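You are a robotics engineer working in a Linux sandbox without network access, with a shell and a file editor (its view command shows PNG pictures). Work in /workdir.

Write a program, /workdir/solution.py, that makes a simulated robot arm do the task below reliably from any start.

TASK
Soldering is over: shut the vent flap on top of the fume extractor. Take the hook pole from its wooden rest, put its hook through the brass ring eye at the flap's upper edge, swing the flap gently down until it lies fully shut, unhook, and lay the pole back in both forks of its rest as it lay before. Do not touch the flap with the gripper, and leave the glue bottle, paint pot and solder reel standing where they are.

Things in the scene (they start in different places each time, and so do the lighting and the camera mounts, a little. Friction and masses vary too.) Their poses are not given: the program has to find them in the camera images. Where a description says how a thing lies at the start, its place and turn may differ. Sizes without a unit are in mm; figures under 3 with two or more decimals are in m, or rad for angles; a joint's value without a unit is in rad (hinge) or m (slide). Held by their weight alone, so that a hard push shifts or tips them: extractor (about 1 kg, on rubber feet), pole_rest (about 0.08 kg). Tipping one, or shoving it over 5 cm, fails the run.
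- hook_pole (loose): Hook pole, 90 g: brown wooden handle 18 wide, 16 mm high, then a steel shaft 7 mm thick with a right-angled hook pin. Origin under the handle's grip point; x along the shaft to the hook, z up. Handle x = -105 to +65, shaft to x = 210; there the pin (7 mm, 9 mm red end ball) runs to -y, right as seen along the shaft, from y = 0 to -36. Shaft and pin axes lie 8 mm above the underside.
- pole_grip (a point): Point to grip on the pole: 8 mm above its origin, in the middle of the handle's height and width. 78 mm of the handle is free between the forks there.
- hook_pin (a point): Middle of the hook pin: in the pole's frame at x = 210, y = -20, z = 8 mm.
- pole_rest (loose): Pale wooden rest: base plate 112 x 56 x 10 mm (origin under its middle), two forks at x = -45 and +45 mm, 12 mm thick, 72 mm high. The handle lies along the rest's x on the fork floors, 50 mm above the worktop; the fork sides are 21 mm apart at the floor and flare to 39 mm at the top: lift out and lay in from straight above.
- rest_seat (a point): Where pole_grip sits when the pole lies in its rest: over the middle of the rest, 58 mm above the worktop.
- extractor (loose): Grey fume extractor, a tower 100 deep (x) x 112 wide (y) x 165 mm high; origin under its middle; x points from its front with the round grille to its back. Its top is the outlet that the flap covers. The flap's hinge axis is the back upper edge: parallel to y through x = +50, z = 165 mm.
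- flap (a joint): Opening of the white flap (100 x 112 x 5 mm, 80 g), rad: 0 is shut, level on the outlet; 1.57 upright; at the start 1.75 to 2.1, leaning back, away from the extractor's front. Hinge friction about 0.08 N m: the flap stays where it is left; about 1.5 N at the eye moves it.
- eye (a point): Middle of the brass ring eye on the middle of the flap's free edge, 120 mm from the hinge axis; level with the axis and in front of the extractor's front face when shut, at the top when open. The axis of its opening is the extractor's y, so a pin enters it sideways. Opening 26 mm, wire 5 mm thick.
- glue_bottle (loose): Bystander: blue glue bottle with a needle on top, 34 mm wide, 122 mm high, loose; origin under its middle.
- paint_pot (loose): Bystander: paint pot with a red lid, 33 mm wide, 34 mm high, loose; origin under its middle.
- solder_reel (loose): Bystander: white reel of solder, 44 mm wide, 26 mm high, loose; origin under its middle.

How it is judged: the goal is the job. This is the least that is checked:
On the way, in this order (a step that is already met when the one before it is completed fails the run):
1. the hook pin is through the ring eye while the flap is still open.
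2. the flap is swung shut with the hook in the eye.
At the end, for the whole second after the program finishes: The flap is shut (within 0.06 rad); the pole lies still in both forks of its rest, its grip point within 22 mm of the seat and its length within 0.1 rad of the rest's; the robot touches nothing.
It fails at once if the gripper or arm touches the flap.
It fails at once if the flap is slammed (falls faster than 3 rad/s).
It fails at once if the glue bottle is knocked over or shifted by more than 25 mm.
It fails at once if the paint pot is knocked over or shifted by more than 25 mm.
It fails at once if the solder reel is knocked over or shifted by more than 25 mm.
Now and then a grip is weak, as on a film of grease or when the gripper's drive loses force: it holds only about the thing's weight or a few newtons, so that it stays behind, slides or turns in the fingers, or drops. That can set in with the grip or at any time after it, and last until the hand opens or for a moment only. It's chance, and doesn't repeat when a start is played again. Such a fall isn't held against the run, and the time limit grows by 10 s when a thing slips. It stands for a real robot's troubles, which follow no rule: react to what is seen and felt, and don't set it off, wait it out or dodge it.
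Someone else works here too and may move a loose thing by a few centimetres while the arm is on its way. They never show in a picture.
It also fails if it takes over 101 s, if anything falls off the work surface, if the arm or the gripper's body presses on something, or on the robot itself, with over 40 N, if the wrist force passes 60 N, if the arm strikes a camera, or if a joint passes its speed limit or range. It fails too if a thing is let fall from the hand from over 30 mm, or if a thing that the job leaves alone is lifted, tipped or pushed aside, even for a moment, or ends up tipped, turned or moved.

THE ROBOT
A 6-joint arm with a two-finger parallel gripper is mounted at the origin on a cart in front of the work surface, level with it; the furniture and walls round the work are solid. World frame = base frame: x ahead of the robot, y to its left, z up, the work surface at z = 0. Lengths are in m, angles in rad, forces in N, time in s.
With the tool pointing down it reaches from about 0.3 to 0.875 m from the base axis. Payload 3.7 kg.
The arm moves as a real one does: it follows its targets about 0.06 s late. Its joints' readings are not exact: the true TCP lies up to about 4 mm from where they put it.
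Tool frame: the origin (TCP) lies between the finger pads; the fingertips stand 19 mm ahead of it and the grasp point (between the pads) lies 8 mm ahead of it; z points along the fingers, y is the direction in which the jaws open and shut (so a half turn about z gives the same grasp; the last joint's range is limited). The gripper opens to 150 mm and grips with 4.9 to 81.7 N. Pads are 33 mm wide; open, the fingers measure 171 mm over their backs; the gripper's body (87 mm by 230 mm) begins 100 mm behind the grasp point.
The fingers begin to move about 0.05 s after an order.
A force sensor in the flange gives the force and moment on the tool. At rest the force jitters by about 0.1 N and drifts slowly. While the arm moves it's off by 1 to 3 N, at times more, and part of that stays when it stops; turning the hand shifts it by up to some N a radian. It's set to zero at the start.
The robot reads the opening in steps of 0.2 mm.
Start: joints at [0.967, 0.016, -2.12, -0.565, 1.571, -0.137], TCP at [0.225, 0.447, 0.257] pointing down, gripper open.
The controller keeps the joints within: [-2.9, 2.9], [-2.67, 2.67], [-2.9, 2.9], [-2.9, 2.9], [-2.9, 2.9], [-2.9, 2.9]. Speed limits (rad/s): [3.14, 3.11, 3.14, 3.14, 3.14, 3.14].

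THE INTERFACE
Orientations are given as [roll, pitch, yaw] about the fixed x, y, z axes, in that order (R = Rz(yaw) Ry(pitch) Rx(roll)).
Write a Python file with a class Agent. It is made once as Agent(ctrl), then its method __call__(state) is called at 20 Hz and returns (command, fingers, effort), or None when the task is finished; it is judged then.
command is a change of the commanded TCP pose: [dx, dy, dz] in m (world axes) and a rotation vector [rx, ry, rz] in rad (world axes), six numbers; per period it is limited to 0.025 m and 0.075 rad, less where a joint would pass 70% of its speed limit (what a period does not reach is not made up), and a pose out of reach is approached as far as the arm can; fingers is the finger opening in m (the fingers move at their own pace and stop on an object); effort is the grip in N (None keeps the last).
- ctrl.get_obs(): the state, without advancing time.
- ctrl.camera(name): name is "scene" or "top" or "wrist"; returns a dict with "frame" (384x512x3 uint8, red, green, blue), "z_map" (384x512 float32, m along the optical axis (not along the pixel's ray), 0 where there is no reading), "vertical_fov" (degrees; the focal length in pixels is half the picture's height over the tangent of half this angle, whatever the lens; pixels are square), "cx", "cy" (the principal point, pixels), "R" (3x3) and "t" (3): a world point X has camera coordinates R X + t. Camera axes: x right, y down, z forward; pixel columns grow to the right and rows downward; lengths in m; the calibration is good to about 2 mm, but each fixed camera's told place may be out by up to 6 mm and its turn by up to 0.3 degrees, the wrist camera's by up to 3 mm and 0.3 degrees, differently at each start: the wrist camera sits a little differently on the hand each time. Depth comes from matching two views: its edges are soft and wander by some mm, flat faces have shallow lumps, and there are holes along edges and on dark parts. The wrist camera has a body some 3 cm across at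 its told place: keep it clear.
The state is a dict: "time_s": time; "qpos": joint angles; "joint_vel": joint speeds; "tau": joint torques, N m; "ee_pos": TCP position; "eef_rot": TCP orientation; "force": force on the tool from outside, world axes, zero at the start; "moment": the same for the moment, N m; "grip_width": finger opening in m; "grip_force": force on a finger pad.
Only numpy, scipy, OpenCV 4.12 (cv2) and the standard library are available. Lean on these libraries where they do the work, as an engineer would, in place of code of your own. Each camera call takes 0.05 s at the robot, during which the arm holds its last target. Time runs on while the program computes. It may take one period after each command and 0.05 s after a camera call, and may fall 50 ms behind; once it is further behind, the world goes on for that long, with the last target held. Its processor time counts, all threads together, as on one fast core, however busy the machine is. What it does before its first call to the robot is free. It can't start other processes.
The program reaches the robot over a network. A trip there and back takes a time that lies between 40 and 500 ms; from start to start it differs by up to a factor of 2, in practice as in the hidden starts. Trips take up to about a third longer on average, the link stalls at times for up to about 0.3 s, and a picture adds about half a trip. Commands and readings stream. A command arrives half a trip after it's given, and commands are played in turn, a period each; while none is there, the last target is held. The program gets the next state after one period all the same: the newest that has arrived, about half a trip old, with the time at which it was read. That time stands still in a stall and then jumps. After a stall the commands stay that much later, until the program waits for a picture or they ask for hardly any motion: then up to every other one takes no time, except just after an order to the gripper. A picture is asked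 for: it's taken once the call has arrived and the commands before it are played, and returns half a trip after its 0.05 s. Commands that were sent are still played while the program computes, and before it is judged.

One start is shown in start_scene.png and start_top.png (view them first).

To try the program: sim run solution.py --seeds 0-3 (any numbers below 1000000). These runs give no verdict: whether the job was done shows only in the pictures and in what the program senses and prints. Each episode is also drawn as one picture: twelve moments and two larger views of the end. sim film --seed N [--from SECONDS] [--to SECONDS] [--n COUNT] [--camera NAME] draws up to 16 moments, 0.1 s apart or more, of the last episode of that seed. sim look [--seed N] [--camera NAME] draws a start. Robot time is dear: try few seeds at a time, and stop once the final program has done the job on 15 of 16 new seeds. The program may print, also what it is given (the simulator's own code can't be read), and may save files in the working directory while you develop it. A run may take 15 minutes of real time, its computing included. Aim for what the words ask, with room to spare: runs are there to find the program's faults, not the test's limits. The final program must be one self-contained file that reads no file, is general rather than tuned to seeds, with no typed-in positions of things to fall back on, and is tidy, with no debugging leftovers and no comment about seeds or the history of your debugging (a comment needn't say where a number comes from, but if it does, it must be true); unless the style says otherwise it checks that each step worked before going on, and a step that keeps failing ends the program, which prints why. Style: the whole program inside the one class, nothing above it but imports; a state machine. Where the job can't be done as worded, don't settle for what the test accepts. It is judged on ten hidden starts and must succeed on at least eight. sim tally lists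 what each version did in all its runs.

```bash
cd /workdir; ls -la; sim --help; sim run --help; sim film --help; sim look --help; nproc; python3 -V
```

View /workdir/start_scene.png

View /workdir/start_top.png

```text
total 556
drwxr-xr-x  3 agent agent   4096 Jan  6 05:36 .
drwxr-xr-x 23 root  root    4096 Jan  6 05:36 ..
drwxr-xr-x  2 agent agent   4096 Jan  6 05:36 pics
-rw-r--r--  1 agent agent 305396 Jan  1  1970 start_scene.png
-rw-r--r--  1 agent agent 247867 Jan  1  1970 start_top.png
usage: sim [-h] {run,look,film,tally} ...

positional arguments:
  {run,look,film,tally}

options:
  -h, --help            show this help message and exit
usage: sim run [-h] [--seeds SEEDS] [--film] program

positional arguments:
  program

options:
  -h, --help     show this help message and exit
  --seeds SEEDS
  --film
usage: sim film [-h] [--seed SEED] [--from START] [--to STOP] [--n N]
                [--camera CAMERA]

options:
  -h, --help       show this help message and exit
  --seed SEED
  --from START
  --to STOP
  --n N
  --camera CAMERA
usage: sim look [-h] [--seed SEED] [--camera CAMERA]

options:
  -h, --help       show this help message and exit
  --seed SEED
  --camera CAMERA
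4
Python 3.13.15
```

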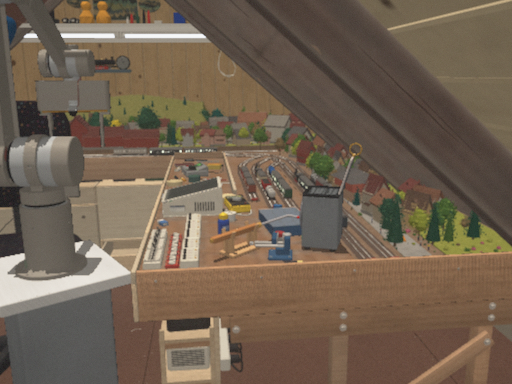

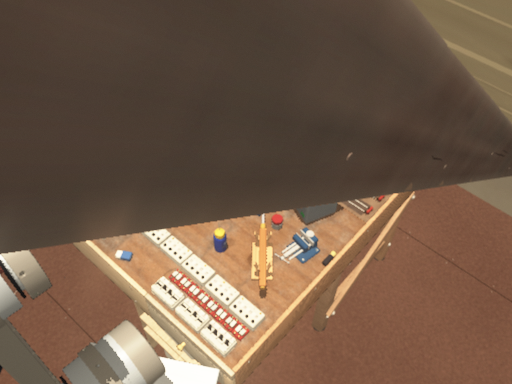

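```bash
cd /workdir; sim tally; for s in 1 2 3; do sim look --seed $s; done; sim look --seed 1 --camera wrist; ls pics; python3 -c "import matplotlib, PIL; print('ok')"
```

```text
no runs yet
picture: /workdir/pics/look_1.png
picture: /workdir/pics/look_2.png
picture: /workdir/pics/look_3.png
picture: /workdir/pics/look_4.png
look_1.png
look_2.png
look_3.png
look_4.png
Traceback (most recent call last):
  File "<string>", line 1, in <module>
    import matplotlib, PIL; print('ok')
    ^^^^^^^^^^^^^^^^^^^^^^
ModuleNotFoundError: No module named 'matplotlib'
```

View /workdir/pics/look_1.png

View /workdir/pics/look_2.png

View /workdir/pics/look_3.png

View /workdir/pics/look_4.png

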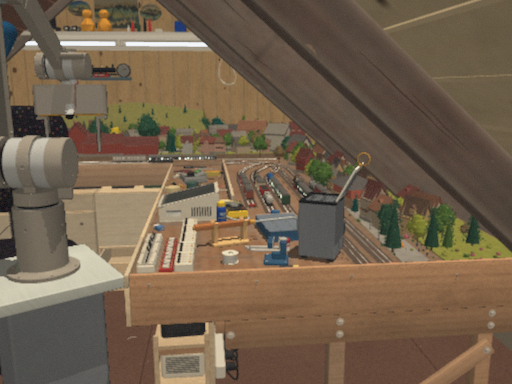

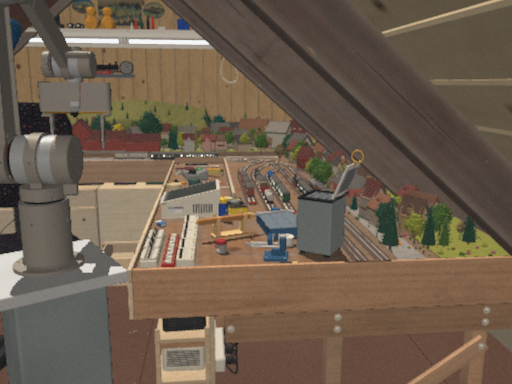

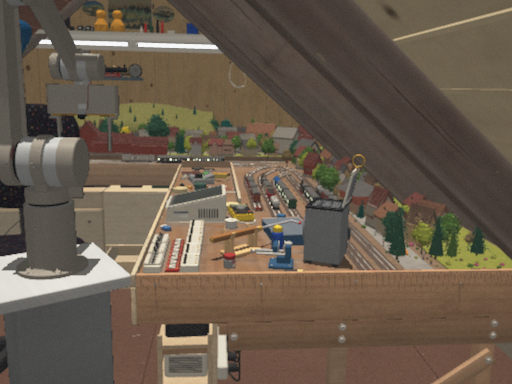

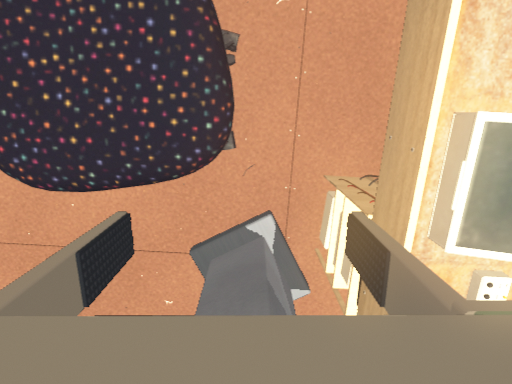

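```bash
cd /workdir; mkdir -p d; cat > cap.py <<'E'
import numpy as np, pickle, time
class Agent:
    def __init__(s,c): s.c=c
    def __call__(s,st):
        d={n:s.c.camera(n) for n in ('scene','top','wrist')}
        d['st']=st
        np.set_printoptions(precision=4,suppress=True)
        print(st, s.c.get_obs()['time_s'])
        for n in ('scene','top','wrist'):
            k=d[n];R=np.array(k['R']);print(n,k['vertical_fov'],k['cx'],k['cy'],R,-R.T@k['t'])
        pickle.dump(d,open('/workdir/d/cap_%d.pkl'%int(abs(d['scene']['t'][0])*1e6),'wb'))
E
sim run cap.py --seeds 0-1; ls d pics
```

```text
seed 0: ran (3.07 s)
  peaks (forces smoothed over 0.04 s; joint_speed as a share of its limit): {'wrist_N': 0.02, 'joint_speed': 0.0}
  printed:
    {'time_s': 0.0, 'qpos': array([ 0.9672,  0.0164, -2.1196, -0.5643,  1.5708, -0.1368]), 'joint_vel': array([ 0.0017, -0.0011, -0.0031, -0.001 , -0.0029, -0.0002]), 'tau': array([  0.0095, -17.3767,  18.1853,  -4.7701,  -0.0068,   0.0046]), 'ee_pos': array([0.2249, 0.4464, 0.2572]), 'eef_rot': array([-3.1415,  0.0009,  1.104 ]), 'force': array([0., 0., 0.]), 'moment': array([-0.0001, -0.001 ,  0.0006]), 'grip_force': 0.0, 'grip_width': 0.149947} 1.5333
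    scene 42.855716434929626 259.9719526336836 186.0120557359628 [[ 0.8045 -0.5931 -0.0316]
     [-0.1397 -0.1372 -0.9806]
     [ 0.5773  0.7934 -0.1932]] [-0.2703 -1.289   0.4498]
    top 40.20761288961244 255.91863067154955 184.02393579536113 [[ 0.1827 -0.9832  0.0036]
     [-0.7684 -0.145  -0.6233]
     [ 0.6134  0.1111 -0.7819]] [-0.2453 -0.2969  1.2064]
    wrist 63.542615621085574 253.97806622591716 192.7103574990795 [[ 0.8936 -0.4489  0.0003]
     [-0.4349 -0.8656  0.248 ]
     [-0.111  -0.2218 -0.9688]] [0.2686 0.5153 0.445 ]
seed 1: ran (2.76 s)
  peaks (forces smoothed over 0.04 s; joint_speed as a share of its limit): {'wrist_N': 0.02, 'joint_speed': 0.0}
  printed:
    {'time_s': 0.0, 'qpos': array([ 0.9672,  0.0164, -2.1196, -0.5643,  1.5708, -0.1368]), 'joint_vel': array([-0.0006,  0.0005, -0.0026,  0.0002,  0.0034,  0.0027]), 'tau': array([  0.012 , -17.3916,  18.1909,  -4.7685,   0.0058,   0.0106]), 'ee_pos': array([0.2249, 0.4464, 0.2572]), 'eef_rot': array([-3.1415,  0.0009,  1.104 ]), 'force': array([0., 0., 0.]), 'moment': array([0.0117, 0.0078, 0.0044]), 'grip_force': 0.0, 'grip_width': 0.149947} 1.3167
    scene 42.855716434929626 259.9719526336836 186.0120557359628 [[ 0.8045 -0.5939 -0.003 ]
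     [-0.1196 -0.157  -0.9803]
     [ 0.5818  0.789  -0.1973]] [-0.2542 -1.2706  0.4525]
    top 40.20761288961244 255.91863067154955 184.02393579536113 [[ 0.1593 -0.9871 -0.0153]
     [-0.7863 -0.1175 -0.6066]
     [ 0.597   0.1087 -0.7949]] [-0.2455 -0.3076  1.2019]
    wrist 63.542615621085574 253.97806622591716 192.7103574990795 [[ 0.8936 -0.4489  0.0003]
     [-0.4349 -0.8656  0.248 ]
     [-0.111  -0.2218 -0.9688]] [0.2686 0.5153 0.445 ]
2 run
d:
cap_532798.pkl
cap_548852.pkl

pics:
look_1.png
look_2.png
look_3.png
look_4.png
```

```bash
cd /workdir; cat > u.py <<'E'
import numpy as np, pickle, cv2, glob
np.set_printoptions(precision=4,suppress=True,linewidth=170)
def cloud(k):
    z=k['z_map'];f=192/np.tan(np.radians(k['vertical_fov'])/2)
    v,u=np.mgrid[:384,:512]
    P=np.stack([(u-k['cx'])/f*z,(v-k['cy'])/f*z,z],-1)
    return (P-k['t'])@np.array(k['R']), z>0
def ortho(ks,a,b,ra,rb,res,sel=None,order=None):
    W=int((ra[1]-ra[0])/res);H=int((rb[1]-rb[0])/res)
    im=np.full((H,W,3),30,np.uint8)
    P=np.concatenate([cloud(k)[0][cloud(k)[1]] for k in ks]);C=np.concatenate([k['frame'][cloud(k)[1]] for k in ks])
    if sel: m=sel(P);P=P[m];C=C[m]
    o=np.argsort(P[:,2] if order is None else order(P));P=P[o];C=C[o]
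    x=((P[:,a]-ra[0])/res).astype(int);y=((rb[1]-P[:,b])/res).astype(int)
    m=(x>=0)&(x<W-1)&(y>=0)&(y<H-1)
    for dx,dy in((1,1),(0,1),(1,0),(0,0)): im[y[m]+dy,x[m]+dx]=C[m][:,::-1]
    for g in np.arange(-2,2,.1):
        x=int((g-ra[0])/res);y=int((rb[1]-g)/res)
        cv2.line(im,(x,0),(x,H),(90,90,90));cv2.line(im,(0,y),(W,y),(90,90,90))
        cv2.putText(im,'%.1f'%g,(x,12),0,.4,(255,255,255));cv2.putText(im,'%.1f'%g,(0,y),0,.4,(255,255,255))
    return im
E
python3 -c "
from u import *
d=pickle.load(open('d/cap_532798.pkl','rb'))
ks=[d['scene'],d['top']]
a=ortho(ks,0,1,(0,1.2),(-.7,.7),.0015,lambda P:(P[:,2]<.33)&(P[:,2]>-.1))
b=ortho(ks,0,2,(0,1.2),(-.1,1.3),.0015,lambda P:(P[:,1]<.7),lambda P:-P[:,1])
cv2.imwrite('o.png',np.hstack([a[:930],b[:930]]))
cv2.imwrite('o2.png',np.vstack([np.hstack([k['frame'][...,::-1],cv2.applyColorMap((np.clip(k['z_map']/2.5,0,1)*255).astype('u1'),2)]) for k in ks+[d['wrist']]]))
"
```

View /workdir/o.png

View /workdir/o2.png

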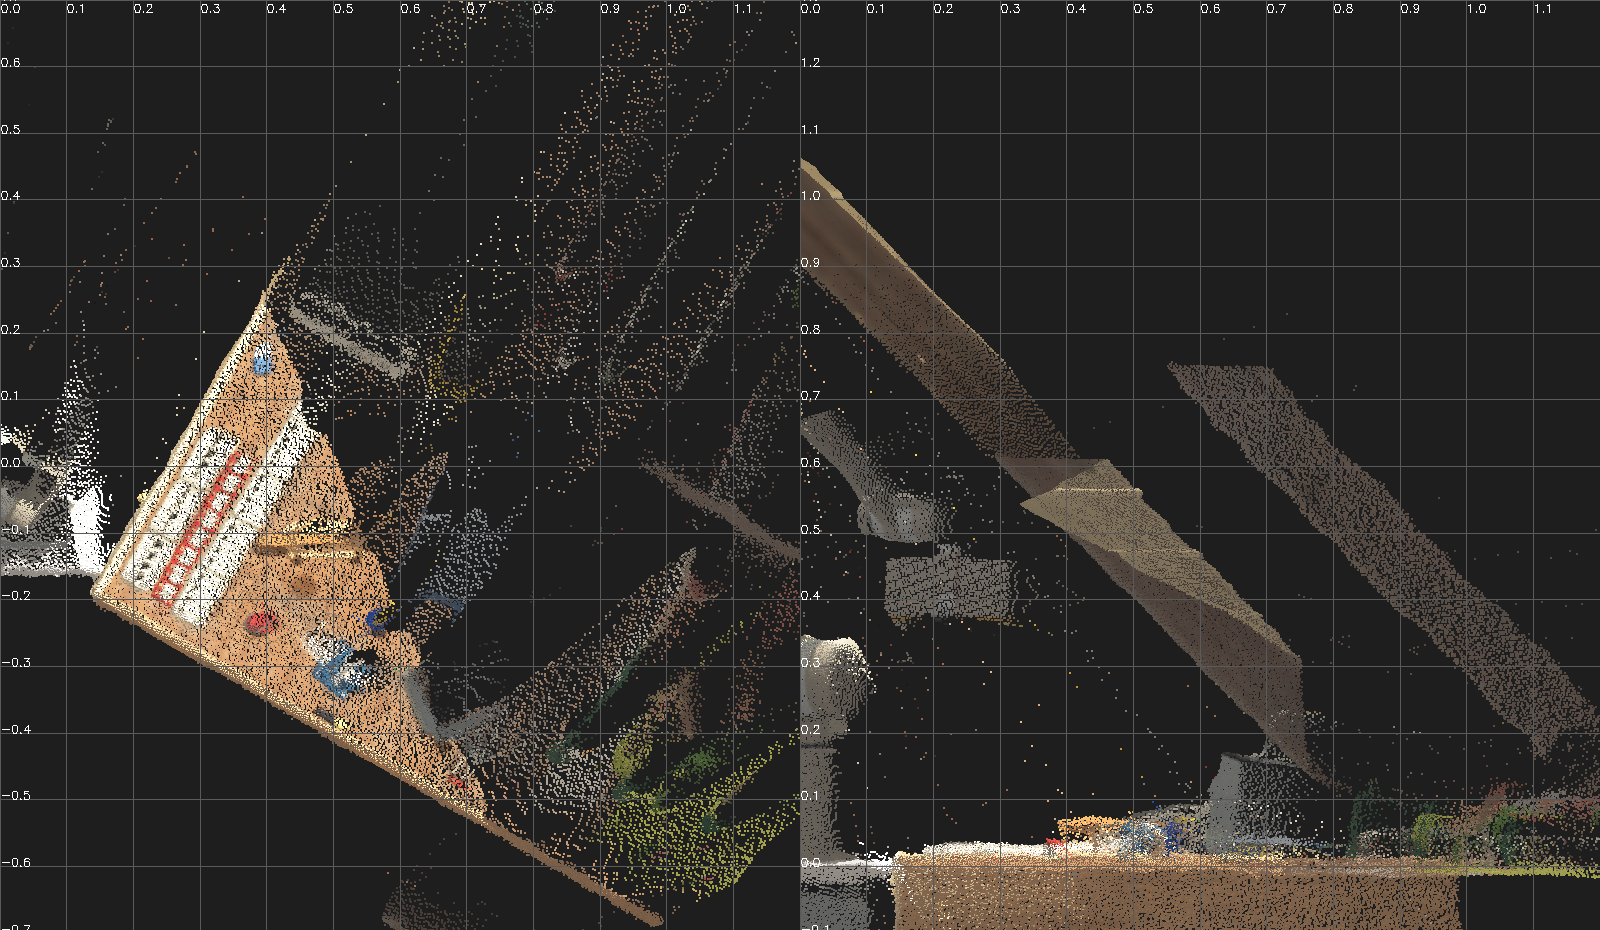

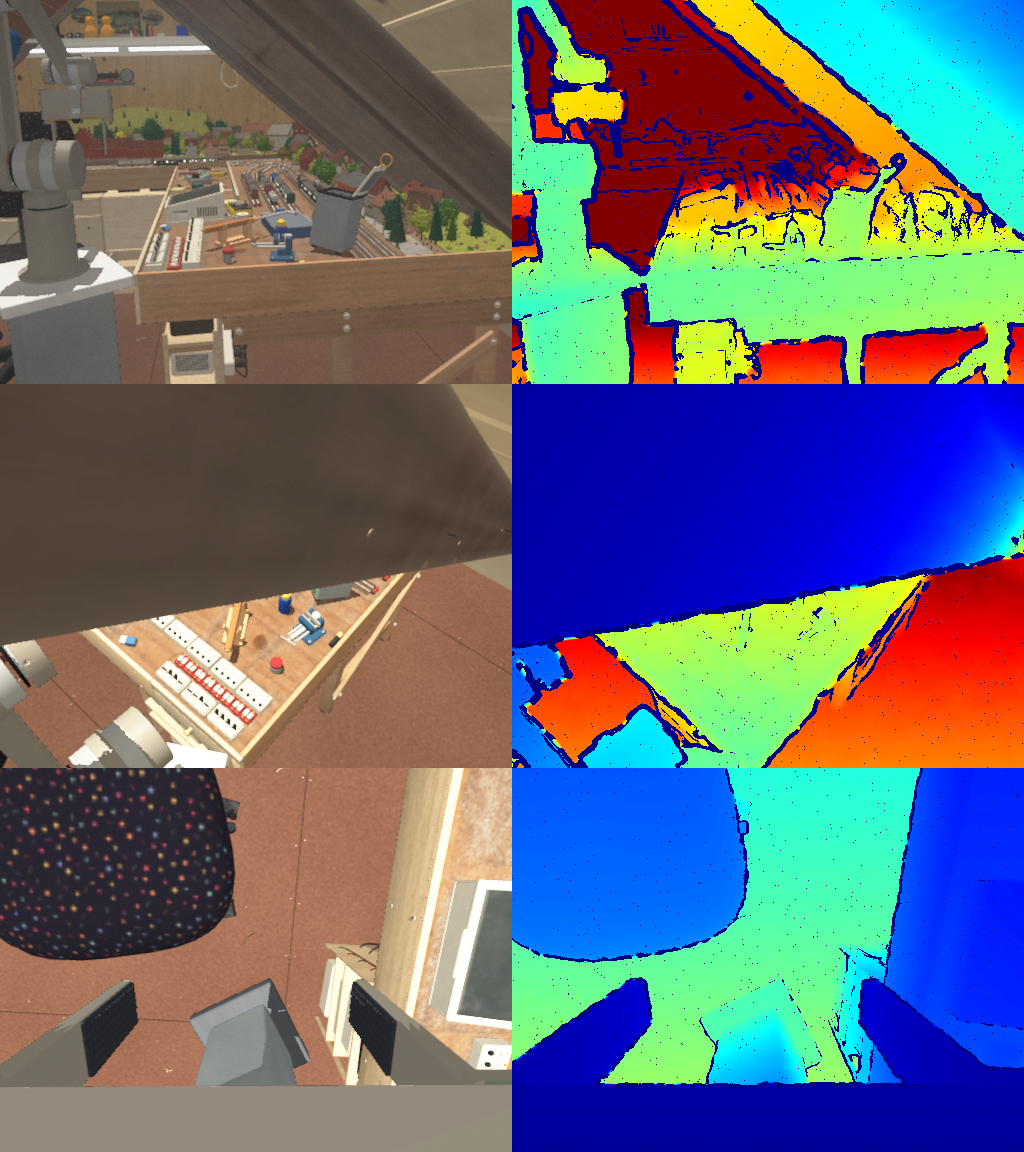

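```bash
cd /workdir; python3 -c "
from u import *
import copy
from scipy.spatial.transform import Rotation as Ro
ks=[]
Q=Ro.from_euler('z',-30,degrees=True).as_matrix()
for f in glob.glob('d/cap*'):
  d=pickle.load(open(f,'rb'))
  for n in('scene','top'):
    k=dict(d[n]);k['R']=np.array(k['R'])@Q;ks.append(k)
a=ortho(ks,0,1,(-.2,1.3),(-.9,.9),.002,lambda P:(P[:,2]>-.1))
b=ortho(ks,0,2,(-.2,1.3),(-.3,1.5),.002,lambda P:(P[:,1]<.9),lambda P:P[:,1])
cv2.imwrite('o.png',np.hstack([a[:900],b[:900]]))
k=d['wrist'];st=d['st'];R=Ro.from_euler('xyz',st['eef_rot']).as_matrix()
print(R.T@(-k['R'].T@k['t']-st['ee_pos']),R.T@k['R'].T)
"
```

View /workdir/o.png

```text
[ 0.081   0.008  -0.1879] [[ 0.0013 -0.969  -0.2471]
 [ 1.      0.0011  0.0008]
 [-0.0005 -0.2471  0.969 ]]
```

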